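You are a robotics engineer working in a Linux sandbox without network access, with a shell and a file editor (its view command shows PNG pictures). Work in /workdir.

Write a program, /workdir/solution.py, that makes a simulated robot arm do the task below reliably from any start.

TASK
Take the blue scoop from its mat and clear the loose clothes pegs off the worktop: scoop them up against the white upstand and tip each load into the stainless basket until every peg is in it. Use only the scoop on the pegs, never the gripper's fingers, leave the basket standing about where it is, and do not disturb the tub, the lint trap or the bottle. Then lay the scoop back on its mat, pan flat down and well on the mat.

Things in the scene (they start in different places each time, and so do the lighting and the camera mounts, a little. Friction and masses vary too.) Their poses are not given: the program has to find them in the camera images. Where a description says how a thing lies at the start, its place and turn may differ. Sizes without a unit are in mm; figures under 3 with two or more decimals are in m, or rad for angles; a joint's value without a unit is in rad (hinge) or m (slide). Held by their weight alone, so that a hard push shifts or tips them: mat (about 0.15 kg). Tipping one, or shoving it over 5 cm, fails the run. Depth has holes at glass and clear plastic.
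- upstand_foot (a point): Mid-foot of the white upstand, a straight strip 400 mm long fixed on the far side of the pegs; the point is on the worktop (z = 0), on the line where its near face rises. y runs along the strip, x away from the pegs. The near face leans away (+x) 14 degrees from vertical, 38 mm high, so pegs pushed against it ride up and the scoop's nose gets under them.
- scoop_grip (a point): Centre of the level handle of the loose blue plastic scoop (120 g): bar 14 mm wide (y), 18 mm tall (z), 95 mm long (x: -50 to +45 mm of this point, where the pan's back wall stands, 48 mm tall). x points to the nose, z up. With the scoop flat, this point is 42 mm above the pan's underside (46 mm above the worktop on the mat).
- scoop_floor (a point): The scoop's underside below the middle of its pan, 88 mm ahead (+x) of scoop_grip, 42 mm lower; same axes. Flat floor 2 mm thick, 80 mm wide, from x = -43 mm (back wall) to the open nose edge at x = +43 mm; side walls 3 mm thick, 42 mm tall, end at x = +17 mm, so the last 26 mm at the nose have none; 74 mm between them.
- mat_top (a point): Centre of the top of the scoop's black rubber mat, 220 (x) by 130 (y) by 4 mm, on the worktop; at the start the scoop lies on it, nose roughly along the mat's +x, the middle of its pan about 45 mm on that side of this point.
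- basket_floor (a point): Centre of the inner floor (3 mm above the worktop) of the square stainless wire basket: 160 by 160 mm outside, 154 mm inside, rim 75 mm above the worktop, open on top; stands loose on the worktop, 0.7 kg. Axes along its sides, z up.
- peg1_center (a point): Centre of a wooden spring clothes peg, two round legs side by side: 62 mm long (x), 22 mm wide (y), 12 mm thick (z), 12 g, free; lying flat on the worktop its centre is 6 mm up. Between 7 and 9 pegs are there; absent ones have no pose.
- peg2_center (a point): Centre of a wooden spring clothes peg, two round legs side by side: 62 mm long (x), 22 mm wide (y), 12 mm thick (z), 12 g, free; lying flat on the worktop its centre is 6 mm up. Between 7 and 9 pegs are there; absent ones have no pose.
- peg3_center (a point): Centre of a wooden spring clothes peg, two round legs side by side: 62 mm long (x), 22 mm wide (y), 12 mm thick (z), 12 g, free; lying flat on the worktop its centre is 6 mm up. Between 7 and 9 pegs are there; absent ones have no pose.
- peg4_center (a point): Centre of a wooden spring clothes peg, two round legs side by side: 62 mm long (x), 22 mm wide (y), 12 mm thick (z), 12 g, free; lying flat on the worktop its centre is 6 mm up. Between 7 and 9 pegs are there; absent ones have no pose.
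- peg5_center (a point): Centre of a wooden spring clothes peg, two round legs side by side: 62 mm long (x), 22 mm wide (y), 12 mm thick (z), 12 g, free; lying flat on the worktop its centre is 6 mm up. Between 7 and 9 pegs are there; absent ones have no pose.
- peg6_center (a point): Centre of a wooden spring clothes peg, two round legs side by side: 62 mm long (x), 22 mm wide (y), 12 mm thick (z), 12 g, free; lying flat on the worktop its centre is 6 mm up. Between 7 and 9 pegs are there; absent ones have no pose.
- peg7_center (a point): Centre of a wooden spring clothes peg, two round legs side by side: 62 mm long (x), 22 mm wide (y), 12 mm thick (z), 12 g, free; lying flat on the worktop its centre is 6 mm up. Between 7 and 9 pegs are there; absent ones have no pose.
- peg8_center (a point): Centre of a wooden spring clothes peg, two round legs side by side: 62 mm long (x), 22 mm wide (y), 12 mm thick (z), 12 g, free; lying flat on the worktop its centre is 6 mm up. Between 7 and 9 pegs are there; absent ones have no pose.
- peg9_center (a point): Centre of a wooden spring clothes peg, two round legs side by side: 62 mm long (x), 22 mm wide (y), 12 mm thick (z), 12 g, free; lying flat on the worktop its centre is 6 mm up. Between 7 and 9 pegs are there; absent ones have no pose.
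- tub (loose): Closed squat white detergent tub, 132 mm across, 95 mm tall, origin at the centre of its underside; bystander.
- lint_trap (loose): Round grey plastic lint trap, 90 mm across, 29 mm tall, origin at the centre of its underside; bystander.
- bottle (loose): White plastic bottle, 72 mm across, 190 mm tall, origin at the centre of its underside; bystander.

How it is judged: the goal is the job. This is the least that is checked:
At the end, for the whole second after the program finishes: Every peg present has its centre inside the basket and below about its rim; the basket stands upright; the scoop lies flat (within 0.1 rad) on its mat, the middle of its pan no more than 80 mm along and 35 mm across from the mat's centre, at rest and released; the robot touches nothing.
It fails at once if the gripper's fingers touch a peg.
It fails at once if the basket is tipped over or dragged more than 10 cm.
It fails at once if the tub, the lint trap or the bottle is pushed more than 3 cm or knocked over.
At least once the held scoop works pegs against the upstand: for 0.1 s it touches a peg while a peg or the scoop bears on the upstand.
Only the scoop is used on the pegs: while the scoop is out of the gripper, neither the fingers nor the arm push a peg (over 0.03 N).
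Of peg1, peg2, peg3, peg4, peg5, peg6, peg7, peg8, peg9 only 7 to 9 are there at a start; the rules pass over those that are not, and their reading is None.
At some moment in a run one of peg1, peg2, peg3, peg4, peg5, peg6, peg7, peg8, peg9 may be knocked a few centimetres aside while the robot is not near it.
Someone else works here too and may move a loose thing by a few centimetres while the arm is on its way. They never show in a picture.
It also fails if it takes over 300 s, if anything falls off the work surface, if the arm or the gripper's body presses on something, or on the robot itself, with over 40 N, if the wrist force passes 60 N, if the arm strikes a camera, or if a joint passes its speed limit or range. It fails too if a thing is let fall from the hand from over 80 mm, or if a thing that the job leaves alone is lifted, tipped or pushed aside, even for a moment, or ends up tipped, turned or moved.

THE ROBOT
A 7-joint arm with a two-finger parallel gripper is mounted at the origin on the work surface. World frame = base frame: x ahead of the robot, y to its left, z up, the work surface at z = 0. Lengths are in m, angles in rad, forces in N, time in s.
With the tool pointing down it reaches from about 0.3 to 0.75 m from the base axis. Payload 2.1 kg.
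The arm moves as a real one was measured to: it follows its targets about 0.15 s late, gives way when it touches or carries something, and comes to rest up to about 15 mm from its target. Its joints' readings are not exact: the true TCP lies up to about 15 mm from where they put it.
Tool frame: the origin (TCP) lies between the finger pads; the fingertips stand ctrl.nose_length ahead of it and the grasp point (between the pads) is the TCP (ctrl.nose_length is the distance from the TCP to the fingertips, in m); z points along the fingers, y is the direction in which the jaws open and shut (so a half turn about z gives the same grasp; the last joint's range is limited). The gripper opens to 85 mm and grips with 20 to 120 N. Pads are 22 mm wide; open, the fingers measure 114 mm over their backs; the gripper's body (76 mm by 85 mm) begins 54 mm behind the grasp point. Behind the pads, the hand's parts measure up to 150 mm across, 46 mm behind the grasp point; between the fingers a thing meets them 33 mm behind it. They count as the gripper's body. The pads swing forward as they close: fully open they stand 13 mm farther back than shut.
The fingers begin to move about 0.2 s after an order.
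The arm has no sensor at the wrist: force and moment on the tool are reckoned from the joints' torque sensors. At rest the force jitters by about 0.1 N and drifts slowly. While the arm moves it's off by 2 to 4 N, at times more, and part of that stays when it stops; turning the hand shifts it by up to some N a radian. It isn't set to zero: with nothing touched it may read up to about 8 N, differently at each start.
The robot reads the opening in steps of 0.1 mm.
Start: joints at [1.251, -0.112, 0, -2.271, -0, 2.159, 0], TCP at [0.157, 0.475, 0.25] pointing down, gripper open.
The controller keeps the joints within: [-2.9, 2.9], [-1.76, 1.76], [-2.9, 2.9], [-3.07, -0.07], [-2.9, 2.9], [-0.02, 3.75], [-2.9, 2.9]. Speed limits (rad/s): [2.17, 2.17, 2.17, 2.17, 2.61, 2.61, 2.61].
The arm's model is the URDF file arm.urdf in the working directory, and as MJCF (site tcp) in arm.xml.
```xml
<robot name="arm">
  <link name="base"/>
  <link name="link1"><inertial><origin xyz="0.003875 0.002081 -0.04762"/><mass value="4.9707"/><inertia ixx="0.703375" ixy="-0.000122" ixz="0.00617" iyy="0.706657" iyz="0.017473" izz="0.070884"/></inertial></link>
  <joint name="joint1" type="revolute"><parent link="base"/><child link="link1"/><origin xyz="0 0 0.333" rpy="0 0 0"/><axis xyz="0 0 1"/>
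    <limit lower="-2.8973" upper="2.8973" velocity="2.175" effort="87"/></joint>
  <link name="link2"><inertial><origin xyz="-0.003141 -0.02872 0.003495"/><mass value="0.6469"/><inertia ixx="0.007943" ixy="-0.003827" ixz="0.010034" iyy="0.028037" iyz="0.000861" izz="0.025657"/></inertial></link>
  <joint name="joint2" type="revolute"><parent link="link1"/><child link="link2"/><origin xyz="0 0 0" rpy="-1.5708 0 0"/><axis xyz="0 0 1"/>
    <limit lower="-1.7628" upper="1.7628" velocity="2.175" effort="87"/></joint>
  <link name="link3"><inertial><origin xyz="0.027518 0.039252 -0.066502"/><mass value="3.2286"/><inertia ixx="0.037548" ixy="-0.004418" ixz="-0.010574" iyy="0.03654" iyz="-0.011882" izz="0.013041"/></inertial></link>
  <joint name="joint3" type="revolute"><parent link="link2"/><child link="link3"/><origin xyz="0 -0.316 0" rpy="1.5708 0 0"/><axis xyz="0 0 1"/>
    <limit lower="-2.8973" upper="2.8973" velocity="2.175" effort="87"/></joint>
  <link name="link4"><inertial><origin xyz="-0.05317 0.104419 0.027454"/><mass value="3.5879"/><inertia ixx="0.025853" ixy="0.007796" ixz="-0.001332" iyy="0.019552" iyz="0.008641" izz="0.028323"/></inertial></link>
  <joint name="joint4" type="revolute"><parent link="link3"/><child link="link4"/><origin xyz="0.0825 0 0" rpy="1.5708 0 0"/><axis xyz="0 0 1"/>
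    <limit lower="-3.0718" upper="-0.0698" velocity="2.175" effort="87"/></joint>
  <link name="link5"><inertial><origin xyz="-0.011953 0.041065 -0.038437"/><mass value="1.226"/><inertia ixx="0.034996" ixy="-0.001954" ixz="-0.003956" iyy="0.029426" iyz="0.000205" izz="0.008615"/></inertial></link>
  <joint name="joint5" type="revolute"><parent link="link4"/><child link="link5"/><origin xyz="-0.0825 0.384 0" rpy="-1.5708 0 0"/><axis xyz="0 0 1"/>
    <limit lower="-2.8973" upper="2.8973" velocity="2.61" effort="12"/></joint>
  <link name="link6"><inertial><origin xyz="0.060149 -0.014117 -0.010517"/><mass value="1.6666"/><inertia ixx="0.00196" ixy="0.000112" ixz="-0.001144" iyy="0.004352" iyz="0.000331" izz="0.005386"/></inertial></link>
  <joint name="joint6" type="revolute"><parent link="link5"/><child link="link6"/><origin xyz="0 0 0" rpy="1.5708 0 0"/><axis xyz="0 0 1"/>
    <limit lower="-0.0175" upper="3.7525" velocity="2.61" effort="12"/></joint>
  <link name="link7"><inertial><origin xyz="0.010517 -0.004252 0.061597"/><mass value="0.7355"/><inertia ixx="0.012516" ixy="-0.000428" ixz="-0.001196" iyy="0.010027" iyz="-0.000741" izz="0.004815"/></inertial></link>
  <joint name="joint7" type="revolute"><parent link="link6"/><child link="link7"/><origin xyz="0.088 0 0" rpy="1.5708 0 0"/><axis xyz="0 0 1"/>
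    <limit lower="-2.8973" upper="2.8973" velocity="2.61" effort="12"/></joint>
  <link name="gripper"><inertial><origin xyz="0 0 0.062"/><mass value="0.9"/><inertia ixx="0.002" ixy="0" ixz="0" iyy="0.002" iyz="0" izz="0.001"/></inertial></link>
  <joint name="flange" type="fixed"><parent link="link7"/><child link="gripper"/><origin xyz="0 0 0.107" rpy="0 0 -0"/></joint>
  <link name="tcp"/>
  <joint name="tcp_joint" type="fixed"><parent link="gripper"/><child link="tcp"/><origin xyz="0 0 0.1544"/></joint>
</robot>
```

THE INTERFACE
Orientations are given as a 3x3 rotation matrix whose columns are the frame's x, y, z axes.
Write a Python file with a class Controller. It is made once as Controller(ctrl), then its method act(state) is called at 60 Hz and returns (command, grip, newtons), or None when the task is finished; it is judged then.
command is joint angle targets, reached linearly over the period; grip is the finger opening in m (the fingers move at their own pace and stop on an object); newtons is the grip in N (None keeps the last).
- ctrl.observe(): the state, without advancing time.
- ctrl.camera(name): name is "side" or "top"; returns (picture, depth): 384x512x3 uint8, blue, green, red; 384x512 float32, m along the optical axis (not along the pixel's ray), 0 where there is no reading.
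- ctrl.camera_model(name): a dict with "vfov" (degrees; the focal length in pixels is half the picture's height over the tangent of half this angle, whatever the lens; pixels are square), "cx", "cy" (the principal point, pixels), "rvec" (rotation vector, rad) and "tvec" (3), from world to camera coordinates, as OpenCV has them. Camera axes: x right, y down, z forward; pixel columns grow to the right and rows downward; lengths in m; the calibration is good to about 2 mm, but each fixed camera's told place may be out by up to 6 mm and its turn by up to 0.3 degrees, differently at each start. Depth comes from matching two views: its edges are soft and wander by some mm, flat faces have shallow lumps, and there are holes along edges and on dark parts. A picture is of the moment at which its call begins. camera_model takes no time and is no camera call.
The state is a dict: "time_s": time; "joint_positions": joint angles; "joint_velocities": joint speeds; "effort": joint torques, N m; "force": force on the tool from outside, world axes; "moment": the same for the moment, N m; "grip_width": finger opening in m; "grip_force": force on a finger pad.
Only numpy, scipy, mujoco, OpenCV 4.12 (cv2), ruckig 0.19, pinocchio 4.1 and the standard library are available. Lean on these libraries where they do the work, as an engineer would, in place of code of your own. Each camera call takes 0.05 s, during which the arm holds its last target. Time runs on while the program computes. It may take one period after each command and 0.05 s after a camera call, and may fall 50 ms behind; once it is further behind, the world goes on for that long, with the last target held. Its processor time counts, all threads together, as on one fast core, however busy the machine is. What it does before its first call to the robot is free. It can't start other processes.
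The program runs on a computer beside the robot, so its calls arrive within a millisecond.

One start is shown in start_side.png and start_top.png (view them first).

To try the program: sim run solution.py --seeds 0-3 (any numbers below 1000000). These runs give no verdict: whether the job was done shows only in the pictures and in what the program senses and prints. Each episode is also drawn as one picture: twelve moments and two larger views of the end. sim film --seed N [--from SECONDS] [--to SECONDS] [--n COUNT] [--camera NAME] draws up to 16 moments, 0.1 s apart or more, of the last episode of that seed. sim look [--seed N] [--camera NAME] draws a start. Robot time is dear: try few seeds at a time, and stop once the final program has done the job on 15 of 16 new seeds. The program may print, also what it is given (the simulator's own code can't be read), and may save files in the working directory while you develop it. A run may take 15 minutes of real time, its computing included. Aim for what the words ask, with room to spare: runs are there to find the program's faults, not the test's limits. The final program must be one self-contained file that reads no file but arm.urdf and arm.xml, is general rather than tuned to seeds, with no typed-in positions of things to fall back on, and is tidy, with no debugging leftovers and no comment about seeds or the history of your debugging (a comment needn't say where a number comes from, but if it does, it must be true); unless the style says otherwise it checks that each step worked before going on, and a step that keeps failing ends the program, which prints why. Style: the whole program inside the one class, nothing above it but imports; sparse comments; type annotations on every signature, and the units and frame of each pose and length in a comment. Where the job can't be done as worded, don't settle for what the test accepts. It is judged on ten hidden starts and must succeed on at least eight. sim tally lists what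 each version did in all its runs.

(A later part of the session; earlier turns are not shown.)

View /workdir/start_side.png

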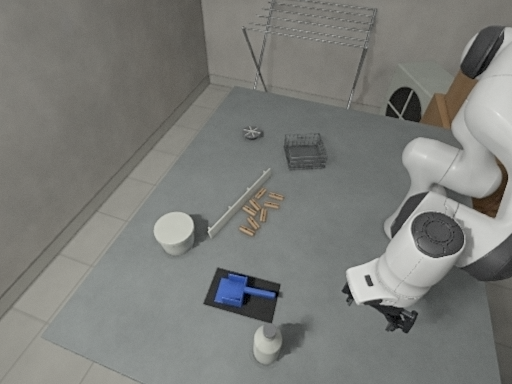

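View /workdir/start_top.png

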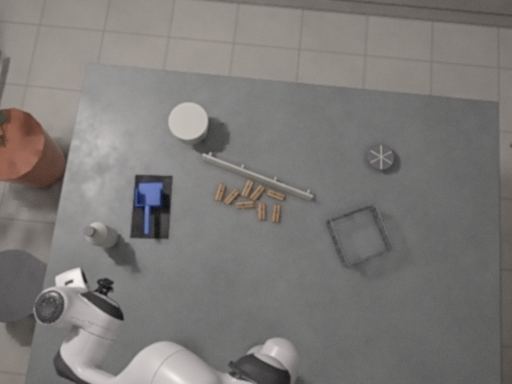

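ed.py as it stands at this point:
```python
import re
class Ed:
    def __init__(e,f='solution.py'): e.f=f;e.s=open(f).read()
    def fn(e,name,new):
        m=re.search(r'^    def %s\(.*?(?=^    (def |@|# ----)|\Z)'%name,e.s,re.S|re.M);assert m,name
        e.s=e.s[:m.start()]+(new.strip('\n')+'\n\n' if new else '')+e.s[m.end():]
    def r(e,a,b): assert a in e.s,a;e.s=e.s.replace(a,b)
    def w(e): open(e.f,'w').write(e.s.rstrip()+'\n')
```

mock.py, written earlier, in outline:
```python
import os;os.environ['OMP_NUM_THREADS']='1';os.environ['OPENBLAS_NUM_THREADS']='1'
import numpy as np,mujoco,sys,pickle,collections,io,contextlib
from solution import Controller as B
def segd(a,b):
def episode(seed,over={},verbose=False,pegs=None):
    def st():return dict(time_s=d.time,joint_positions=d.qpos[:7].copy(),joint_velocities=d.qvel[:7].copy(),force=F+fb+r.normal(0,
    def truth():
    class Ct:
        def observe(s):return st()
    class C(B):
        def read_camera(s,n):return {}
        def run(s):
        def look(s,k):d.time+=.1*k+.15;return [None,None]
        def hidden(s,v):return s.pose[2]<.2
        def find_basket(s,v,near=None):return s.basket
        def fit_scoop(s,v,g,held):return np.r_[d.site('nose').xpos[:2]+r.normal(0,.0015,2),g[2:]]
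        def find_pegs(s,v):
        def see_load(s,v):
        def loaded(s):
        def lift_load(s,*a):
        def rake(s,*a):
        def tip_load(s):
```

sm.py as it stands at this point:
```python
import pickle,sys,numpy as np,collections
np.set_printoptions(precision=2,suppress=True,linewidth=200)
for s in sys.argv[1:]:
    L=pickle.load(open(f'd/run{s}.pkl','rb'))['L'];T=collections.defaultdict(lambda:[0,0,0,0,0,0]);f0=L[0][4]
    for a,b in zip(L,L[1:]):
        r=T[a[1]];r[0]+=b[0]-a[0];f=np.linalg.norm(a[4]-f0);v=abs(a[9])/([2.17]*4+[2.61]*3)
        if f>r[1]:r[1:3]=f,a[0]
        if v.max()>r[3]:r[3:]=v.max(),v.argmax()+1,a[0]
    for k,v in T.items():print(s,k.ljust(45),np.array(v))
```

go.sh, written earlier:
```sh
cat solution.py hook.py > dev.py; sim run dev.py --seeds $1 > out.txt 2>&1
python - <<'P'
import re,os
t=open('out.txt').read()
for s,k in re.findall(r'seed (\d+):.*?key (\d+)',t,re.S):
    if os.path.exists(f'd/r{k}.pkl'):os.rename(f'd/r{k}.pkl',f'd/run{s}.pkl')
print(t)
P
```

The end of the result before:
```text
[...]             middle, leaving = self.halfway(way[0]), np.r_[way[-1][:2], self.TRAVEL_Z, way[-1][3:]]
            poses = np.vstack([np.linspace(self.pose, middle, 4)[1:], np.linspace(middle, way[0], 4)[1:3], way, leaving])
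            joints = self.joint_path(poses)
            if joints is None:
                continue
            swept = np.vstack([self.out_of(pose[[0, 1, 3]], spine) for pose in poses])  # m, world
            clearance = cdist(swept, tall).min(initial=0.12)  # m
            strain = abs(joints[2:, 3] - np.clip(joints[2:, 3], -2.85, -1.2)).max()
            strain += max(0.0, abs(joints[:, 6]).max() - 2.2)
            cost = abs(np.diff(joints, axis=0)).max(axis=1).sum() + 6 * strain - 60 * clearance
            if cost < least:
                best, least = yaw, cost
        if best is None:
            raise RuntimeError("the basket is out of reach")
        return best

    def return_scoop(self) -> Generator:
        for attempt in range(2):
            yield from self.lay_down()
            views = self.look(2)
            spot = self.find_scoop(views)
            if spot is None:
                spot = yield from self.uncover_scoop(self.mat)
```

```bash
cd /workdir; cat > e9.py <<'E'
from ed import *
e=Ed()
e.r('''        if rake is not None:
            misses.append(self.into(self.upstand, rake[0][:2])[1])
            yield from self.rake(*rake)
''','''        refuge = None if promising or self.basket_home is not None else self.plan_basket_shift(before)
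        if rake is not None:
            misses.append(self.into(self.upstand, rake[0][:2])[1])
            yield from self.rake(*rake)
        elif refuge is not None:
            print("Easing the basket aside to get at a peg.")
            self.basket_home = self.basket[:2]
            yield from self.shift_basket(refuge)
''')
e.r('or rakes a peg out of a place where the flat scoop has no room.','or first makes room for the flat scoop to get at a peg.')
e.r('''        self.clutter = np.zeros''','''        self.basket_home = None  # m, world xy to which the basket has to go back if it was eased aside
        self.clutter = np.zeros''')
e.r('''        print("No peg is left on the worktop or in the scoop.")
''','''        print("No peg is left on the worktop or in the scoop.")
        if self.basket_home is not None and self.state["time_s"] < self.DEADLINE:
            yield from self.shift_basket(self.basket_home)
''')
e.r('''    @staticmethod
    def peg_reach(''','''    def plan_basket_shift(self, pegs: np.ndarray) -> np.ndarray | None:
        """A free world xy (m) a little further from the pegs for the basket, if it hems one in."""
        if cdist(pegs[:, :2], self.basket[None, :2]).min() > 0.26:
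            return None
        best, furthest = None, abs(self.into(self.upstand, self.basket[:2])[1]) + 0.02  # m, upstand y
        foot = self.out_of(self.upstand, np.c_[np.zeros(21), np.linspace(-0.2, 0.2, 21)])  # m, world
        obstacles = np.vstack([foot, self.clutter[:, :2]])
        for yaw in self.basket[2] + np.arange(4) * np.pi / 2:
            spot = self.advanced(np.r_[self.basket[:2], yaw], 0.05)
            aside = abs(self.into(self.upstand, spot[:2])[1])
            room = abs(self.into(spot, obstacles)).max(axis=1).min() - 0.08  # m
            if aside > furthest and room > 0.02 and self.reaches(self.advanced(spot, 0.077), self.RAKE_PITCH):
                best, furthest = spot[:2], aside
        return best

    @staticmethod
    def peg_reach(''')
e.r('''    def lift_load(''','''    def shift_basket(self, goal: np.ndarray) -> Generator:
        """Slides the basket to a world xy (m) with the nose against the inside of its wall."""
        run = goal - self.basket[:2]  # m, world
        start, z = np.r_[self.basket[:2], np.arctan2(run[1], run[0])], 0.055  # spot; m, world z
        if (yield from self.lower_to(self.advanced(start, 0.03), z, self.RAKE_PITCH)):
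            end = self.advanced(np.r_[goal, start[2]], 0.077)
            yield from self.move(self.pose_at(end, z, self.RAKE_PITCH), pace=0.12, guard=self.PUSH_LIMIT)
            yield from self.move(self.pose_at(self.advanced(self.pose[[0, 1, 3]], -0.025), z, self.RAKE_PITCH), pace=0.4)
        yield from self.move(self.varied(z=self.TRAVEL_Z), pace=0.7)
        yield from self.hold(0.1)

    def lift_load(''')
e.fn('clearance','''
    def clearance(self, spot: np.ndarray, length: float) -> float:
        """The room (m) that basket and bystanders leave round the scoop over a length (m) behind a spot."""
        behind = np.linspace(0, length, 13)  # m
        half_width = np.interp(behind, [0.09, 0.1, 0.15, 0.16], [0.04, 0.03, 0.03, 0.01])  # m: pan, fingers, handle
        body = self.out_of(spot, np.vstack([np.c_[-behind, side * half_width] for side in (-1, 0, 1)]))  # m, world
        from_basket = abs(self.into(self.basket, body)).max(axis=1).min() - 0.08
        return cdist(body, self.clutter[:, :2]).min(initial=from_basket)
''')
e.r('''            raise RuntimeError("the basket is no longer''','''            raise RuntimeError("the basket is no longer''')
e.w()
e=Ed('mock.py')
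e.r('''euler="0 0 {bk[2]}"><geom type="box" size=".08 .08 .003"/>''','''euler="0 0 {bk[2]}" name="bk"><freejoint/><geom type="box" pos="0 0 .0015" size=".08 .08 .0015" mass=".3"/>''')
e.r('''.0375"/>' for''','''.0375" mass=".1"/>' for''')
e.r("    def truth():\n","    bk0=bk.copy()\n    def truth():\n        b_=d.body('bk');bk[:]=*b_.xpos[:2],np.arctan2(b_.xmat[3],b_.xmat[0])\n")
e.r("near=None):return s.basket","near=None):truth();return bk+r.normal(0,.003,3)\n        def shift_basket(s,g):\n            S['shift']+=1;yield from super().shift_basket(g);truth();log.append(f'shift {bk-bk0}')")
e.r("S['t']=d.time","S['t']=d.time;S['bkmm']=np.hypot(*(bk-bk0)[:2])*1e3")
e.r("\n    P=[];k=0","\n    if seed>=3000:sg=r.choice([-1,1]);up=np.array([.68,sg*.04,-sg*.1]);bk=np.r_[B.out_of(up,np.array([r.uniform(-.2,-.16),sg*r.uniform(.225,.25)])),up[2]+sg*r.uniform(.2,.6)]\n    P=[];k=0")
e.w()
e=Ed('hook.py');e.r("s.p('END pegs',","s.p('END basket',Base.find_basket(s,V),'pegs',");e.w()
E
python e9.py; python -c "
from mock import *
R=batch(range(3000,3048))
for x in R:
  if x[1]['shift']:print(x[0],[l for l in x[5] if 'shift' in l])
" && bash go.sh 42 | grep -v -E 'loaded True|key|turn|aside' | tail -32;python sm.py 42 | grep -E 'rake|shift'
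```

```text
{} {'jam': 0.17, 'strokes': 5.0, 'empty': 0.1, 'spill': 0.0, 'left': 0.0, 'fail': 0.0, 't': 120.16, 'bkmm': 1.41, 'shift': 0.92} tmax 166 F 20 v 1.39
3001 ['shift [-0.014 -0.052  0.007]', 'shift [-0.002 -0.002  0.048]']
3003 ['shift [-0.011  0.052 -0.019]', 'shift [-0.001 -0.003 -0.098]']
3004 ['shift [-0.023  0.045 -0.01 ]', 'shift [ 0.002 -0.004 -0.095]']
3005 ['shift [-0.016  0.042  0.   ]', 'shift [ 0.001 -0.004  0.016]']
3006 ['shift [-0.022  0.044 -0.013]', 'shift [-0.003 -0.004  0.122]']
3008 ['shift [-0.014 -0.049  0.011]', 'shift [-0.     0.004  0.089]']
3014 ['shift [-0.027 -0.05  -0.003]', 'shift [-0.002 -0.001  0.058]']
3015 ['shift [-0.016 -0.042  0.01 ]', 'shift [0.002 0.003 0.083]']
3021 ['shift [-0.019 -0.042 -0.013]', 'shift [ 0.     0.004 -0.092]']
3022 ['shift [-0.024  0.046  0.004]', 'shift [-0.002  0.001  0.001]']
3023 ['shift [-0.019  0.05   0.013]', 'shift [-0.     0.003 -0.057]']
3024 ['shift [-0.01   0.047  0.007]', 'shift [ 0.    -0.003  0.057]']
3027 ['shift [-0.021  0.04  -0.008]', 'shift [-0.002 -0.007  0.157]']
3029 ['shift [-0.014 -0.053 -0.006]', 'shift [0.001 0.002 0.143]']
3032 ['shift [-0.011 -0.046 -0.002]', 'shift [-0.     0.002 -0.071]']
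3033 ['shift [-0.025 -0.05   0.007]', 'shift [-0.003 -0.001 -0.078]']
3037 ['shift [-0.012 -0.047 -0.001]', 'shift [-0.     0.    -0.006]']
3039 ['shift [-0.021  0.047 -0.008]', 'shift [-0.    -0.002 -0.042]']
3040 ['shift [-0.015 -0.059 -0.001]', 'shift [-0.002 -0.003 -0.051]']
3041 ['shift [-0.023  0.048 -0.004]', 'shift [-0.001  0.001  0.002]']
3043 ['shift [-0.022 -0.045 -0.025]', 'shift [0.004 0.002 0.073]']
3046 ['shift [-0.023 -0.043 -0.023]', 'shift [ 0.001  0.001 -0.03 ]']
    83.6   push gap -0.002
    95.3 pegs 5 [[-29, -79, 106], [-88, -55, 159], [-60, -20, 9], [-30, -37, 16], [-15, 136, 99]]
    95.3 stroke [-0.047  0.136] 0.0
    102.5   push gap -0.001
    114.5 pegs 4 [[-29, -79, 106], [-88, -55, 159], [-60, -20, 9], [-30, -37, 16]]
    114.5 stroke [-0.138 -0.024] 0.0
    122.5   push gap 0.014
    124.2   push gap 0.014
    136.1 pegs 3 [[-57, -96, 144], [-10, -76, 91], [-10, -21, 91]]
    136.1 stroke [-0.104 -0.022] 0.0
    143.6   push gap -0.002
    155.4 pegs 2 [[-59, -96, 144], [-30, -89, 136]]
    163.1 basket [ 0.484 -0.294  1.35 ]
    163.1 pegs 2 [[-59, -96, 144], [-30, -89, 136]]
    163.1 stroke [-0.106 -0.074] 0.0
    170.7   push gap -0.001
    182.0 pegs 1 [[-16, -89, 91]]
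    182.0 stroke [-0.045 -0.088] 0.0
    188.4   push gap -0.002
    199.7 pegs 0 []
    203.3   loaded False
    203.3 pegs 0 []
    No peg is left on the worktop or in the scoop.
    218.0 sight [ 0.001 -0.005  0.     0.     0.     0.   ] shift [-0.011  0.002 -0.002]
    218.0 mat [0.456 0.41  0.18 ]
    224.2 scoop [0.534 0.422 0.174]
    224.2 mat [0.456 0.414 0.18 ]
    The scoop is back on its mat.
    224.2 END basket [ 0.488 -0.258  1.35 ] pegs 1 pan on mat [ 0.035 -0.006]
seed 42 drawn, picture: /workdir/pics/film_36_42.png
1 run

42 clear_pegs/work_pegs/shift_basket/lower_to/move [  2.85   5.6  156.25   0.63   4.   156.58]
42 clear_pegs/work_pegs/shift_basket/move        [  4.72   5.04 160.08   0.11   6.   162.45]
42 clear_pegs/work_pegs/shift_basket/hold        [  0.1    2.34 163.02   0.02   2.   163.07]
42 clear_pegs/shift_basket/lower_to/move         [  5.37   4.18 203.35   0.51   7.   204.72]
42 clear_pegs/shift_basket/move                  [  4.52   6.05 210.43   0.12   2.   212.63]
42 clear_pegs/shift_basket/hold                  [  0.1    2.93 213.32   0.01   2.   213.32]
```

View /workdir/pics/film_36_42.png

```bash
cd /workdir; grep -E 'pegs|stroke|gap|peaks' out.txt | head -16; awk 'length>120{print FNR": "$0}' solution.py; sed -n '/def return_scoop/,$p' solution.py
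```

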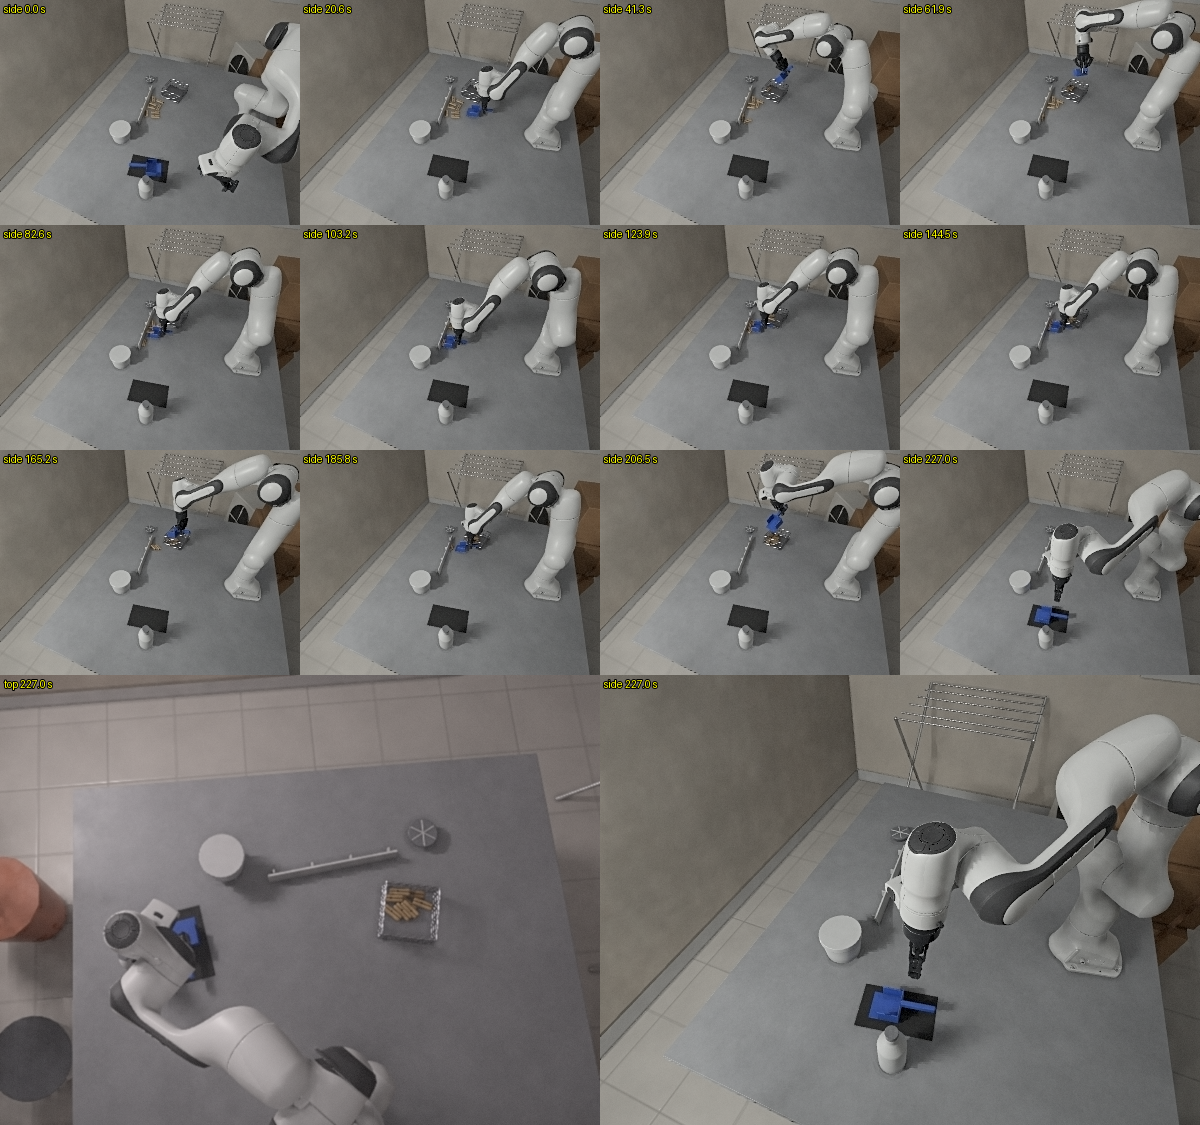

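```text
  peaks (forces smoothed over 0.04 s; joint_speed as a share of its limit): {'wrist_N': 18.15, 'joint_speed': 0.62}; upsets: ['peg4 knocked at 36.6 s']
    12.8 pegs 8 [[-88, 106, 16], [-38, -16, 159], [-32, -69, 106], [-91, 12, 84], [-86, -53, 166], [-77, 67, 9], [-37, 24, 174], [-20, 93, 106]]
    22.3 stroke [-0.138  0.094] 0.0
    29.0   push gap 0.003
    31.1   push gap 0.004
    43.1 pegs 7 [[-32, -69, 106], [-86, -55, 166], [-32, -19, 174], [-35, 24, 1], [-78, -14, 91], [-44, 160, 39], [-2, 141, 91]]
    43.1 stroke [-0.091  0.16 ] 0.0
    51.1   push gap -0.002
    63.2 pegs 6 [[-32, -69, 106], [-86, -55, 166], [-32, -19, 174], [-35, 24, 1], [-78, -14, 91], [-3, 135, 84]]
    63.2 stroke [-0.035  0.136] 0.0
    70.2   push gap -0.001
    75.7 pegs 6 [[-32, -69, 106], [-86, -55, 166], [-32, -19, 174], [-78, -14, 91], [-35, 24, 1], [-15, 136, 99]]
    75.7 stroke [-0.107  0.038] 0.0
    83.6   push gap -0.002
    95.3 pegs 5 [[-29, -79, 106], [-88, -55, 159], [-60, -20, 9], [-30, -37, 16], [-15, 136, 99]]
    95.3 stroke [-0.047  0.136] 0.0
434:             yield from self.move(self.pose_at(self.advanced(self.pose[[0, 1, 3]], -0.025), z, self.RAKE_PITCH), pace=0.4)
485:             poses = np.vstack([np.linspace(self.pose, middle, 4)[1:], np.linspace(middle, way[0], 4)[1:3], way, leaving])
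662:     def servo(self, pose: np.ndarray, gain: float = 2.5, bearing: float | None = None) -> tuple[np.ndarray, float, float]:
683:         torque = inertial + damping @ velocity + self.FRICTION * np.tanh(velocity / 0.015) + self.bias - self.press * lift
973:             """Fits one peg to the cover that the others, widened by a margin (cells), leave; least is the score needed."""
    def return_scoop(self) -> Generator:
        for attempt in range(2):
            yield from self.lay_down()
            views = self.look(2)
            spot = self.find_scoop(views)
            if spot is None:
                spot = yield from self.uncover_scoop(self.mat)
            self.track_mat(views)
            pan = self.into(self.mat, self.advanced(spot, -0.043)[:2])  # m, mat frame
            if np.all(abs(pan) < [0.065, 0.022]):
                print("The scoop is back on its mat.")
                return
            if attempt or self.state["time_s"] > self.DEADLINE:
                break
            self.turn_in_grip(Rotation.from_matrix(self.nose_axes.T @ self.LEVEL_GRIP).as_rotvec())
            yield from self.take_scoop(spot)
        raise RuntimeError("the scoop lies off the middle of its mat")

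    def lay_down(self) -> Generator:
        above = [self.pose_at(self.resting_spot(), z) for z in (self.CLEAR_Z, 0.06)]
        yield from self.move(self.raised(), *above)
        yield from self.hold(0.4)
        views = self.look(2)
        self.sight_scoop(views)
        self.track_mat(views)
        yield from self.move(*(self.pose_at(self.resting_spot(), z) for z in (0.04, 0.022)), pace=0.6)
        yield from self.touch_down()
        yield from self.set_jaws(self.OPEN)
        yield from self.move(self.raised(), pace=0.6)
        yield from self.hold(0.1)

    def track_mat(self, views: list[dict]) -> None:
        seen = self.find_mat(views, self.mat)
        if seen is not None:
            self.mat = seen

    def resting_spot(self) -> np.ndarray:
        """The nose's spot when the scoop lies along the mat, pointing away from the robot."""
        bearing = np.arctan2(self.mat[1], self.mat[0])
        yaw = bearing + self.wrap(2 * (self.mat[2] - bearing)) / 2
        return np.r_[self.mat[:2] + 0.078 * np.array([np.cos(yaw), np.sin(yaw)]), yaw]

    def holding(self) -> bool:
        return 0.009 < self.state["grip_width"] < 0.019  # m between the pads

    # ---- Geometry ----

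    @staticmethod
    def wrap(angle: float | np.ndarray) -> float | np.ndarray:
        return (angle + np.pi) % (2 * np.pi) - np.pi

    @staticmethod
    def into(spot: np.ndarray, points: np.ndarray) -> np.ndarray:
        """World xy (m) to xy (m) in a spot's frame."""
        c, s = np.cos(spot[2]), np.sin(spot[2])
        return (points - spot[:2]) @ np.array([[c, -s], [s, c]])

    @staticmethod
    def out_of(spot: np.ndarray, points: np.ndarray) -> np.ndarray:
        """xy (m) in a spot's frame to world xy (m)."""
        c, s = np.cos(spot[2]), np.sin(spot[2])
        return points @ np.array([[c, s], [-s, c]]) + spot[:2]

    def advanced(self, spot: np.ndarray, distance: float) -> np.ndarray:
        """A spot moved a distance (m) along its own x axis."""
        return np.r_[self.out_of(spot, np.array([distance, 0.0])), spot[2]]

    @staticmethod
    def axes(pose: np.ndarray) -> np.ndarray:
        return Rotation.from_euler("ZYX", pose[3:]).as_matrix()

    def pose_at(self, spot: np.ndarray, z: float, pitch: float = 0.0) -> np.ndarray:
        """The pose at world height z (m) over a spot, its yaw wound so that the last joint turns least."""
        grip = self.out_of(spot, self.GRIP[:2])
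        bearing = np.arctan2(grip[1], grip[0])
        return np.array([spot[0], spot[1], z, bearing + self.wrap(spot[2] - bearing), pitch, 0.0])

    def roomy(self, pose: np.ndarray) -> np.ndarray:
        """Pitches a pose that points away from the robot nose down as far as the folded elbow needs."""
        least = 0.34  # m from the base axis to the wrist
        wrist = self.GRIP - 0.2614 * self.nose_axes[2]  # m, nose frame
        lever, upright = np.linalg.norm(wrist), np.arctan2(-wrist[0], wrist[2])
        along, across = self.into(pose[[0, 1, 3]], np.zeros(2))  # m, base axis in the nose's spot frame
        if abs(across) >= least or along >= 0:
            return pose
        offset = along + np.sqrt(least ** 2 - across ** 2)
        return np.r_[pose[:4], max(pose[4], upright + np.arcsin(np.clip(offset / lever, -1, 0.3))), pose[5]]

    def varied(self, **changes: float) -> np.ndarray:
        """The present reference pose with some entries replaced."""
        names = ("x", "y", "z", "yaw", "pitch", "roll")
        return np.array([changes.get(name, value) for name, value in zip(names, self.pose)])

    def grasp_pose(self, spot: np.ndarray, z: float, pitch: float = 0.0) -> np.ndarray:
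        """As pose_at, but turned about the grip to keep the last joint in range; the shutting jaws do the rest."""
        grip = self.out_of(spot, self.GRIP[:2])  # m, world
        bearing = np.arctan2(grip[1], grip[0])
        limit = np.interp(z, [0.0, self.CLEAR_Z], [2.92, 2.68])  # rad: low down, the elbow's swivel adds to it
        lean = 0.02 * (self.pose[3] - bearing)  # rad, favours the way the hand is already wound
        yaw = bearing + np.clip(lean + self.wrap(spot[2] - bearing - lean), -limit, limit)
        return self.pose_at(self.advanced(np.r_[grip, yaw], -self.GRIP[0]), z, pitch)

    def halfway(self, goal: np.ndarray) -> np.ndarray:
        """The pose midway to a goal on an arc about the base."""
        middle = (self.pose + goal) / 2
        middle[:2] *= (np.hypot(*self.pose[:2]) + np.hypot(*goal[:2])) / 2 / np.hypot(*middle[:2])
        return middle

    def raised(self) -> np.ndarray:
        """The pose above the present one from which the hand can swing over everything."""
        return self.grasp_pose(self.pose[[0, 1, 3]], self.CLEAR_Z, min(self.pose[4], 0.3))

    # ---- Arm ----

    def kinematics(self, q: np.ndarray) -> tuple[np.ndarray, np.ndarray, np.ndarray]:
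        """Origin (m), axes and Jacobian of the nose frame, in the world."""
        self.data.qpos[:] = q
        mujoco.mj_kinematics(self.model, self.data)
        mujoco.mj_comPos(self.model, self.data)
        tcp = self.data.site("tcp")
        tool = tcp.xmat.reshape(3, 3)
        point = tcp.xpos - tool @ self.nose_axes @ self.GRIP
        jacobian = np.zeros((6, 7))
        mujoco.mj_jac(self.model, self.data, jacobian[:3], jacobian[3:], point, self.model.body("gripper").id)
        return point + self.shift, tool @ self.nose_axes, jacobian

    def pose_of(self, q: np.ndarray) -> np.ndarray:
        point, axes, _ = self.kinematics(q)
        return np.r_[point, Rotation.from_matrix(axes).as_euler("ZYX")]

    def measured_pose(self) -> np.ndarray:
        return self.pose_of(self.state["joint_positions"])

    def solve(self, pose: np.ndarray, q: np.ndarray) -> np.ndarray | None:
        """Joint angles near q for a pose. The elbow stays upright unless the last joint nears its stop."""
        wanted = self.axes(pose)
        for _ in range(12):
            point, axes, jacobian = self.kinematics(q)
            error = np.r_[pose[:3] - point, cv2.Rodrigues(wanted @ axes.T)[0].ravel()]
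            step = jacobian.T @ np.linalg.solve(jacobian @ jacobian.T + 1e-5 * np.eye(6), error)
            swivel = np.linalg.svd(jacobian)[2][-1]
            excess = q[6] - np.clip(q[6], -2.2, 2.2)
            twist = swivel * [0, 0, 1.0, 0, 0.3, 0, 0]
            slope = twist @ (q + step) + 4 * swivel[6] * excess ** 3
            curvature = twist @ swivel + 12 * (swivel[6] * excess) ** 2 + 0.01
            step -= swivel * slope / curvature
            size = abs(step).max()
            q = q + step * min(1.0, 0.3 / max(size, 1e-9))
            if size < 2e-4:
                break
        low, high = self.model.jnt_range.T
        return q if abs(error).max() < 2e-3 and np.all((q > low + 0.06) & (q < high - 0.06)) else None

    def joint_path(self, poses: np.ndarray) -> np.ndarray | None:
        """Joint angles from here through a series of poses, or None if one is out of reach."""
        joints = [self.q]
        for pose in poses:
            joints.append(self.solve(pose, joints[-1]))
            if joints[-1] is None:
                return None
        return np.array(joints)

    def servo(self, pose: np.ndarray, gain: float = 2.5, bearing: float | None = None) -> tuple[np.ndarray, float, float]:
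        """One period's command. Given the force bearing on the nose (N, up), that is regulated instead of height."""
        q = self.solve(pose, self.q)
        if q is None:
            raise RuntimeError(f"pose {pose.round(2)} is out of reach")
        velocity = (q - self.q) / self.DT
        acceleration = np.clip((q - 2 * self.trail[-2] + self.trail[-4]) / (2 * self.DT) ** 2, -5, 5)
        lift = self.kinematics(q)[2][2]
        jacobian, inertial = np.zeros((6, 7)), np.zeros(7)
        mujoco.mj_jacSite(self.model, self.data, jacobian[:3], jacobian[3:], self.model.site("tcp").id)
        mujoco.mj_makeM(self.model, self.data)
        mujoco.mj_mulM(self.model, self.data, inertial, acceleration)
        stiffness, damping = (joints + jacobian.T @ tool @ jacobian for joints, tool in (self.STIFFNESS, self.DAMPING))
        error = self.trail[0] - self.state["joint_positions"]
        correction = stiffness @ error
        if bearing is None:
            self.press *= 0.85
        else:
            self.press = np.clip(self.press + 3.0 * (self.PRESS - bearing) * self.DT, -3.0, 8.0)
            correction -= lift * (lift @ error) / (lift @ np.linalg.solve(stiffness, lift))
        self.bias = np.clip(self.bias + gain * correction * self.DT, -5.0, 5.0)
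        torque = inertial + damping @ velocity + self.FRICTION * np.tanh(velocity / 0.015) + self.bias - self.press * lift
        self.q, self.pose = q, pose.copy()
        self.trail.append(q)
        low, high = self.model.jnt_range.T
        return np.clip(q + np.linalg.solve(stiffness, torque), low + 0.02, high - 0.02), self.opening, self.SQUEEZE

    def hold(self, seconds: float, gain: float = 4.0) -> Generator:
        for _ in range(round(seconds / self.DT)):
            yield self.servo(self.pose, gain=gain)

    def trajectory(self, goals: tuple[np.ndarray, ...], pace: float) -> np.ndarray:
        """Poses, one a period, along straight legs through the goals; the legs overlap to round the corners."""
        speeds = pace * np.array([0.35, 0.35, 0.3, 1.2, 1.0, 1.0])  # m/s and rad/s
        steps = np.zeros((0, 6))
        for first, last in zip((self.pose, *goals), goals):
            request, leg = ruckig.InputParameter(6), ruckig.Trajectory(6)
            request.current_position, request.target_position = first.tolist(), last.tolist()
            request.max_velocity, request.max_acceleration, request.max_jerk = np.outer([1, 2.5, 12], speeds).tolist()
            request.synchronization = ruckig.Synchronization.Phase
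            ruckig.Ruckig(6).calculate(request, leg)
            times = np.linspace(0, leg.duration, int(leg.duration / self.DT) + 2)
            more = np.diff([leg.at_time(time)[0] for time in times], axis=0)
            overlap = min(30, len(steps) // 2, len(more) // 2)
            steps[len(steps) - overlap:] += more[:overlap]
            steps = np.vstack([steps, more[overlap:]])
        return self.pose + steps.cumsum(axis=0)

    def move(self, *goals: np.ndarray, pace: float = 1.0, guard: float = np.inf) -> Generator:
        """Moves through poses; stops and returns False if the force changes by more than guard (N)."""
        poses = np.vstack([self.pose, self.trajectory(goals, pace)])
        joints = self.joint_path(poses[::6])
        if joints is None:
            raise RuntimeError(f"the way to pose {goals[-1].round(2)} is out of reach")
        stretch = max(abs(np.diff(joints, axis=0)).max() / (6 * self.DT) / self.JOINT_SPEED, 1.0)
        path = CubicSpline(np.linspace(0, 1, len(poses)), poses)
        free = self.force
        for pose in path(np.linspace(0, 1, round(stretch * len(poses)))[1:]):
            yield self.servo(pose)
            if np.linalg.norm(self.force - free) > guard:
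                return False
        return True

    # ---- Cameras ----

    def read_camera(self, name: str) -> dict:
        told = self.ctrl.camera_model(name)
        rotation = cv2.Rodrigues(np.asarray(told["rvec"], float))[0]  # world to camera
        focal = 192 / np.tan(np.radians(told["vfov"]) / 2)  # pixels
        principal = np.array([told["cx"], told["cy"]])
        pixels = np.stack(np.meshgrid(np.arange(512), np.arange(384)), axis=-1)
        rays = np.dstack([(pixels - principal) / focal, np.ones((384, 512))])
        origin = -rotation.T @ told["tvec"]  # m, world
        return {"rotation": rotation, "origin": origin, "focal": focal, "principal": principal,
                "rays": rays, "worktop": np.ones(3)}

    def look(self, frames: int) -> list[dict]:
        """The top and side views, each averaged over some frames; colours are relative to the worktop's."""
        views = []
        for name, camera in self.cameras.items():
            pictures, depths = zip(*(self.ctrl.camera(name) for _ in range(frames)))
            count = np.count_nonzero(depths, axis=0)
            depth = np.sum(depths, axis=0) / np.maximum(count, 1)
            points = (camera["rays"] * depth[..., None]) @ camera["rotation"] + camera["origin"]  # m, world
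            height = np.where(count > 0, points[..., 2], -1.0).astype(np.float32)
            height = np.where(count > 0, height, np.maximum(cv2.dilate(height, np.ones((3, 3))), 0))
< truncated 23 characters >, red = cv2.split((np.mean(pictures, axis=0) / camera["worktop"]).astype(np.float32))
            views.append({"camera": camera, "points": points, "valid": count > 0, "height": height,
                          "picture": pictures[0], "light": (blue + green + red) / 3, "blue": blue - red,
                          "wood": (red - blue) / (cv2.GaussianBlur(red + blue, (0, 0), 2.5) + 0.3)})
        return views

    @staticmethod
    def project(camera: dict, points: np.ndarray) -> np.ndarray:
        """World points (m) to pixels."""
        local = (points - camera["origin"]) @ camera["rotation"].T
        return (local[..., :2] / local[..., 2:] * camera["focal"] + camera["principal"]).astype(np.float32)

    @staticmethod
    def grid(centre: np.ndarray | None, reach: float, cell: float) -> np.ndarray:
        """World xy (m) of square cells (m) within reach (m) of a centre, or over the arm's whole range."""
        low, high = ((0.1, -0.75), (0.92, 0.75)) if centre is None else (centre[:2] - reach, centre[:2] + reach)
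        return np.stack(np.mgrid[low[0]:high[0]:cell, low[1]:high[1]:cell], axis=-1)

    def plan_view(self, view: dict, image: np.ndarray, grid: np.ndarray, z: float) -> np.ndarray:
        """Samples an image on a grid at world height z (m)."""
        pixels = self.project(view["camera"], np.dstack([grid, np.full(grid.shape[:2], z)]))
        return cv2.remap(image.astype(np.float32), pixels, None, cv2.INTER_LINEAR)

    def level_camera(self, view: dict) -> None:
        camera, points = view["camera"], view["points"]
        near = view["valid"] & np.all(abs(points - [0.5, 0.0, 0.0]) < [0.35, 0.6, 0.025], axis=-1)
        cloud = points[near][::5]
        design = np.c_[cloud[:, :2], np.ones(len(cloud))]
        keep = np.ones(len(cloud), bool)
        for _ in range(4):
            plane = np.linalg.lstsq(design[keep], cloud[keep, 2], rcond=None)[0]
            residual = cloud[:, 2] - design @ plane
            keep = abs(residual) < 2.5 * residual[keep].std()
        turn = Rotation.from_rotvec([-plane[1], plane[0], 0.0]).as_matrix()
        camera["origin"][2] = -np.mean((cloud[keep] - camera["origin"]) @ turn[2])
        camera["rotation"] = camera["rotation"] @ turn.T
        camera["worktop"] = view["picture"][near][::5][keep].mean(axis=0)

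    def align_cameras(self, views: list[dict]) -> None:
        """Shifts both cameras to agree on where the pegs are."""
        grid = self.grid(self.upstand, 0.26, 0.002)
        top, side = (self.plan_view(view, self.peg_cover(view)[..., 0], grid, 0.007) for view in views)
        scores = cv2.matchTemplate(side, top[15:-15, 15:-15], cv2.TM_CCORR)
        offset = 0.002 * (np.array(np.unravel_index(scores.argmax(), scores.shape)) - 15)  # m, world
        views[0]["camera"]["origin"][:2] += offset / 2
        views[1]["camera"]["origin"][:2] -= offset / 2

    # ---- Finding things ----

    def paint(self, grid: np.ndarray, spot: np.ndarray, shape: list[tuple]) -> np.ndarray:
        """Draws rectangles (centre x, half length, half width, weight; m, spot's frame) on a grid."""
        cell = grid[1, 0, 0] - grid[0, 0, 0]
        local = self.into(spot, grid)
        image = np.zeros(grid.shape[:2], np.float32)
        for x, half_x, half_y, weight in shape:
            inset = np.minimum(half_x - abs(local[..., 0] - x), half_y - abs(local[..., 1]))
            image += weight * np.clip(inset / cell + 0.5, 0, 1)
        return image

    def stencils(self, shape: list[tuple], cell: float, yaws: np.ndarray) -> dict[float, np.ndarray]:
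        reach = int(max(np.hypot(abs(x) + half_x, half_y) for x, half_x, half_y, _ in shape) / cell) + 1
        patch = cell * np.stack(np.mgrid[-reach:reach + 1, -reach:reach + 1], axis=-1)
        return {yaw: self.paint(patch, np.array([0, 0, yaw]), shape) for yaw in yaws}

    @staticmethod
    def match(evidence: np.ndarray, grid: np.ndarray, stencils: dict[float, np.ndarray]) -> tuple[np.ndarray, float]:
        """The spot at which a shape fits the evidence best, and its score (1 is perfect)."""
        best = np.zeros(3), -np.inf
        for yaw, stencil in stencils.items():
            scores = cv2.filter2D(evidence.astype(np.float32), -1, stencil, borderType=cv2.BORDER_CONSTANT)
            _, score, _, (column, row) = cv2.minMaxLoc(scores / stencil[stencil > 0].sum())
            if score > best[1]:
                best = np.r_[grid[row, column], yaw], score
        return best

    def find_upstand(self, views: list[dict]) -> np.ndarray:
        """The spot of the upstand's mid-foot, x pointing away from the pegs."""
        grid = self.grid(None, 0.0, 0.005)
        raised = self.plan_view(views[0], abs(views[0]["height"] - 0.035) < 0.015, grid, 0.033)
        shape = [(0, 0.008, 0.2, 2.0), (0, 0.03, 0.22, -1.0)]
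        spot, score = self.match(raised, grid, self.stencils(shape, 0.005, np.arange(-1.5, 1.5, 0.04)))
        if score < 0.3:
            raise RuntimeError("cannot find the upstand")
        crest = np.vstack([view["points"][view["valid"] & (abs(view["height"] - 0.036) < 0.012)] for view in views])
        local = self.into(spot, crest[:, :2])
        local = local[np.all(abs(local) < [0.02, 0.19], axis=1)]
        slope, offset = np.polyfit(local[:, 1], local[:, 0], 1)
        foot = np.array([offset - 0.009, 0.0])  # m, matched frame: the crest lies behind the foot
        return np.r_[self.out_of(spot, foot), spot[2] - np.arctan(slope)]

    def find_basket(self, views: list[dict], near: np.ndarray | None = None) -> np.ndarray | None:
        grid = self.grid(near, 0.2, 0.004)
        evidence = np.zeros(grid.shape[:2])
        for view, weight in zip(views, (0.65, 0.35)):
            rim = np.clip((view["height"] - 0.015) / 0.035, 0, 1) * (view["height"] < 0.085)
            evidence += weight * self.plan_view(view, rim, grid, 0.068)
        shape = [(0, 0.1, 0.1, -0.4), (0, 0.085, 0.085, 1.4), (0, 0.072, 0.072, -1.3), (0, 0.05, 0.05, 0.3)]
        spot, score = self.match(evidence, grid, self.stencils(shape, 0.004, np.arange(0, np.pi / 2, 0.05)))
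        return spot if score > 0.2 else None

    def find_clutter(self, view: dict) -> np.ndarray:
        """World points (m) on the bystanders: things too broad to be upstand, basket or scoop, below the hand."""
        mask = ((view["height"] > 0.018) & (view["height"] < 0.205)).astype(np.uint8)
        mask = cv2.morphologyEx(mask, cv2.MORPH_OPEN, cv2.getStructuringElement(cv2.MORPH_ELLIPSE, (15, 15)))
        points = view["points"][(mask > 0) & view["valid"]][::3]
        return points[np.all(abs(points[:, :2] - [0.6, 0.0]) < [0.35, 0.7], axis=1)]

    def find_mat(self, views: list[dict], near: np.ndarray | None = None) -> np.ndarray | None:
        grid = self.grid(near, 0.2, 0.004)
        evidence = np.zeros(grid.shape[:2])
        for view in views:
            dark = np.clip((0.62 - view["light"]) / 0.2, -1, 1)
            dark *= (abs(view["height"]) < 0.02) & (view["blue"] < 0.15)
            evidence += self.plan_view(view, dark, grid, self.MAT_TOP) / 2
        stencils = self.stencils([(0, 0.11, 0.065, 1.0)], 0.004, np.arange(0, np.pi, 0.06))
        spot, score = self.match(evidence, grid, stencils)
        return spot if score > 0.15 else None

    def find_scoop(self, views: list[dict]) -> np.ndarray | None:
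        """The spot of the nose of the scoop lying on its mat."""
        blue = np.vstack([view["points"][(view["blue"] > 0.2) & (abs(view["points"][..., 2] - 0.03) < 0.04)]
                          for view in views])  # m, world
        if len(blue) < 100:
            return None
        grid = self.grid(np.median(blue, axis=0), 0.16, 0.004)
        evidence = KDTree(blue[:, :2]).query(grid)[0] < 0.005
        shape = [(0.0, 0.043, 0.04, 1.0), (-0.09, 0.047, 0.008, 2.5)]  # m, about the middle of the pan
        pan = self.match(evidence, grid, self.stencils(shape, 0.004, np.arange(-np.pi, np.pi, 0.1)))[0]
        pose = self.fit_scoop(views, self.pose_at(self.advanced(pan, 0.043), self.MAT_TOP), held=False)
        return None if pose is None else pose[[0, 1, 3]]

    def outline(self, camera: dict, pose: np.ndarray, boxes: np.ndarray, pixels: np.ndarray) -> np.ndarray:
        """How far (pixels) each pixel lies outside the picture of some boxes (m, nose frame) at a pose."""
        axes, distances = self.axes(pose), []
        picks = np.indices((2, 2, 2)).reshape(3, -1).T
        for low, high in boxes:
            corners = np.where(picks, high, low) @ axes.T + pose[:3]
            hull = cv2.convexHull(self.project(camera, corners))[:, 0]
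            edges = np.roll(hull, -1, axis=0) - hull
            normals = edges[:, ::-1] * [1, -1] / np.linalg.norm(edges, axis=1, keepdims=True)
            distances.append((normals @ pixels.T - np.sum(normals * hull, axis=1)[:, None]).max(axis=0))
        return np.min(distances, axis=0)

    def fit_scoop(self, views: list[dict], guess: np.ndarray, held: bool) -> np.ndarray | None:
        """Adjusts a pose's x, y and, unless held, yaw until the scoop's outline covers the blue in both views."""
        samples = []
        for view in views:
            camera = view["camera"]
            middle = self.project(camera, guess[:3] + self.axes(guess) @ [-0.08, 0, 0.02]).astype(int)
            pixels = np.clip(np.mgrid[-45:46, -45:46].reshape(2, -1).T + middle, 0, [511, 383])
            blocked = (view["height"] > guess[2] + 0.085) | (view["wood"] > 0.1)
            usable = cv2.dilate(blocked.astype(np.uint8), np.ones((5, 5)))[pixels[:, 1], pixels[:, 0]] == 0
            usable &= self.outline(camera, guess, self.SCOOP, pixels) < 12
            if held:
                usable &= self.outline(camera, guess, self.FINGERS[None], pixels) > 1
            pixels = pixels[usable]
            cover = np.clip(view["blue"] / np.maximum(cv2.dilate(view["blue"], np.ones((5, 5))), 0.3), 0, 1)
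            samples.append((camera, pixels, expit(10 * (cover[pixels[:, 1], pixels[:, 0]] - 0.45))))

        def adjusted(change: np.ndarray) -> np.ndarray:
            return guess + [change[0], change[1], 0, 0 if held else 10 * change[2], 0, 0]

        def misfit(values: np.ndarray, blur: float) -> np.ndarray:
            return np.concatenate([expit(-self.outline(camera, adjusted(values - 1), self.SCOOP, pixels) / blur) - cover
                                   for camera, pixels, cover in samples])

        area = sum(cover.sum() for _, _, cover in samples)  # pixels
        if area < 150:
            return None
        values = np.ones(2 if held else 3)  # centred on 1 because the difference step is relative
        for blur in (1.5, 0.4):
            fit = least_squares(misfit, values, diff_step=3e-4, x_scale=0.01, xtol=3e-5, max_nfev=15, args=(blur,))
            values = fit.x
        return adjusted(values - 1) if 2 * fit.cost < 0.25 * area else None

    @staticmethod
    def peg_cover(view: dict) -> np.ndarray:
        """Two measures of how much of each pixel is a low-lying peg: by colour and brightness, and by colour."""
        # Colour is blurred in the pictures, so brightness has to tell neighbouring pegs apart.
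        contrast = view["light"] / (cv2.GaussianBlur(view["light"], (0, 0), 4.0) + 1e-3)
        tint = np.clip((view["wood"] - 0.06) / 0.05, 0, 1) * (abs(view["height"] - 0.015) < 0.04)
        return np.dstack([tint * np.clip((contrast - 0.9) / 0.14, 0, 1), tint])

    def loaded(self) -> bool:
        """Whether either camera shows wood in the raised pan."""
        pose = self.measured_pose()
        local = np.stack(np.mgrid[-0.086:0.01:0.002, -0.04:0.04:0.002], axis=-1)  # m, nose frame
        points = np.dstack([local, np.full(local.shape[:2], 0.01)]) @ self.axes(pose).T + pose[:3]  # m, world
        for view in self.look(1):
            wood = ((view["wood"] > 0.03) & (view["height"] > pose[2] - 0.05)).astype(np.float32)
            if cv2.remap(wood, self.project(view["camera"], points), None, cv2.INTER_LINEAR).sum() > 30:
                return True
        return False

    def hidden(self, view: dict) -> bool:
        """Whether the arm hides the strip of worktop before the upstand."""
        strip = self.out_of(self.upstand, np.stack(np.mgrid[-0.18:0.02:0.01, -0.2:0.2:0.01], axis=-1))
        return bool(self.plan_view(view, view["height"] > 0.09, strip, 0.0).sum() > 2)

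    def find_pegs(self, views: list[dict]) -> np.ndarray:
        """The spots of the pegs outside the basket, one to a row."""
        grid = self.grid(None, 0.0, 0.002)
        top, side = (self.plan_view(view, self.peg_cover(view), grid, 0.007) for view in views)
        # Pegs heaped in the basket seem to lie beyond its far wall, the more so from the side.
        seen_at = self.plan_view(views[0], views[0]["points"], grid, 0.007)[..., :2]  # m, world
        from_basket = abs(self.into(self.basket, grid)).max(axis=-1)  # m
        top[(from_basket < 0.082) | (abs(self.into(self.basket, seen_at)).max(axis=-1) < 0.082)] = 0
        side[from_basket < 0.16] = 0
        cover = np.where(self.plan_view(views[0], views[0]["height"], grid, 0.007)[..., None] > 0.055, side, top)
        count, labels, boxes, _ = cv2.connectedComponentsWithStats((cover[..., 1] > 0.3).astype(np.uint8))
        pegs = []
        for label in range(1, count):
            left, upper, width, height, area = boxes[label]
            if area > 80:
                crop = np.s_[max(upper - 8, 0):upper + height + 8, max(left - 8, 0):left + width + 8]
                pegs += self.split_pegs(cover[crop] * (labels[crop] == label)[..., None], grid[crop])
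        return np.reshape(pegs, (-1, 3))

    def split_pegs(self, cover: np.ndarray, grid: np.ndarray) -> list[np.ndarray]:
        """The spots of the pegs that make up one patch of peg_cover on a 2 mm grid."""
        shape = [(0, 0.031, 0.011, 1.0)]  # m, peg frame
        stencils = self.stencils(shape, 0.002, np.arange(0, np.pi, np.pi / 24))
        spots, drawn = [], np.zeros((9, *grid.shape[:2]))

        def fit(index: int, measure: int, margin: int, least: float) -> bool:
            """Fits one peg to the cover that the others, widened by a margin (cells), leave; least is the score needed."""
            others = cv2.dilate(np.delete(drawn, index, axis=0).max(axis=0), np.ones((2 * margin + 1,) * 2))
            spot, score = self.match(cover[..., measure] * (1 - others), grid, stencils)
            if score > least:
                spots[index:index + 1], drawn[index] = [spot], self.paint(grid, spot, shape)
            return score > least

        while len(spots) < 9 and fit(len(spots), 0, 0, 0.42):
            pass
        for index in 2 * list(range(len(spots))):
            fit(index, 0, 0, 0.42)
        # A peg on edge or in shadow shows by its colour alone.
        while len(spots) < 9 and fit(len(spots), 1, 2, 0.27 if spots else 0.15):
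            pass
        return spots
```

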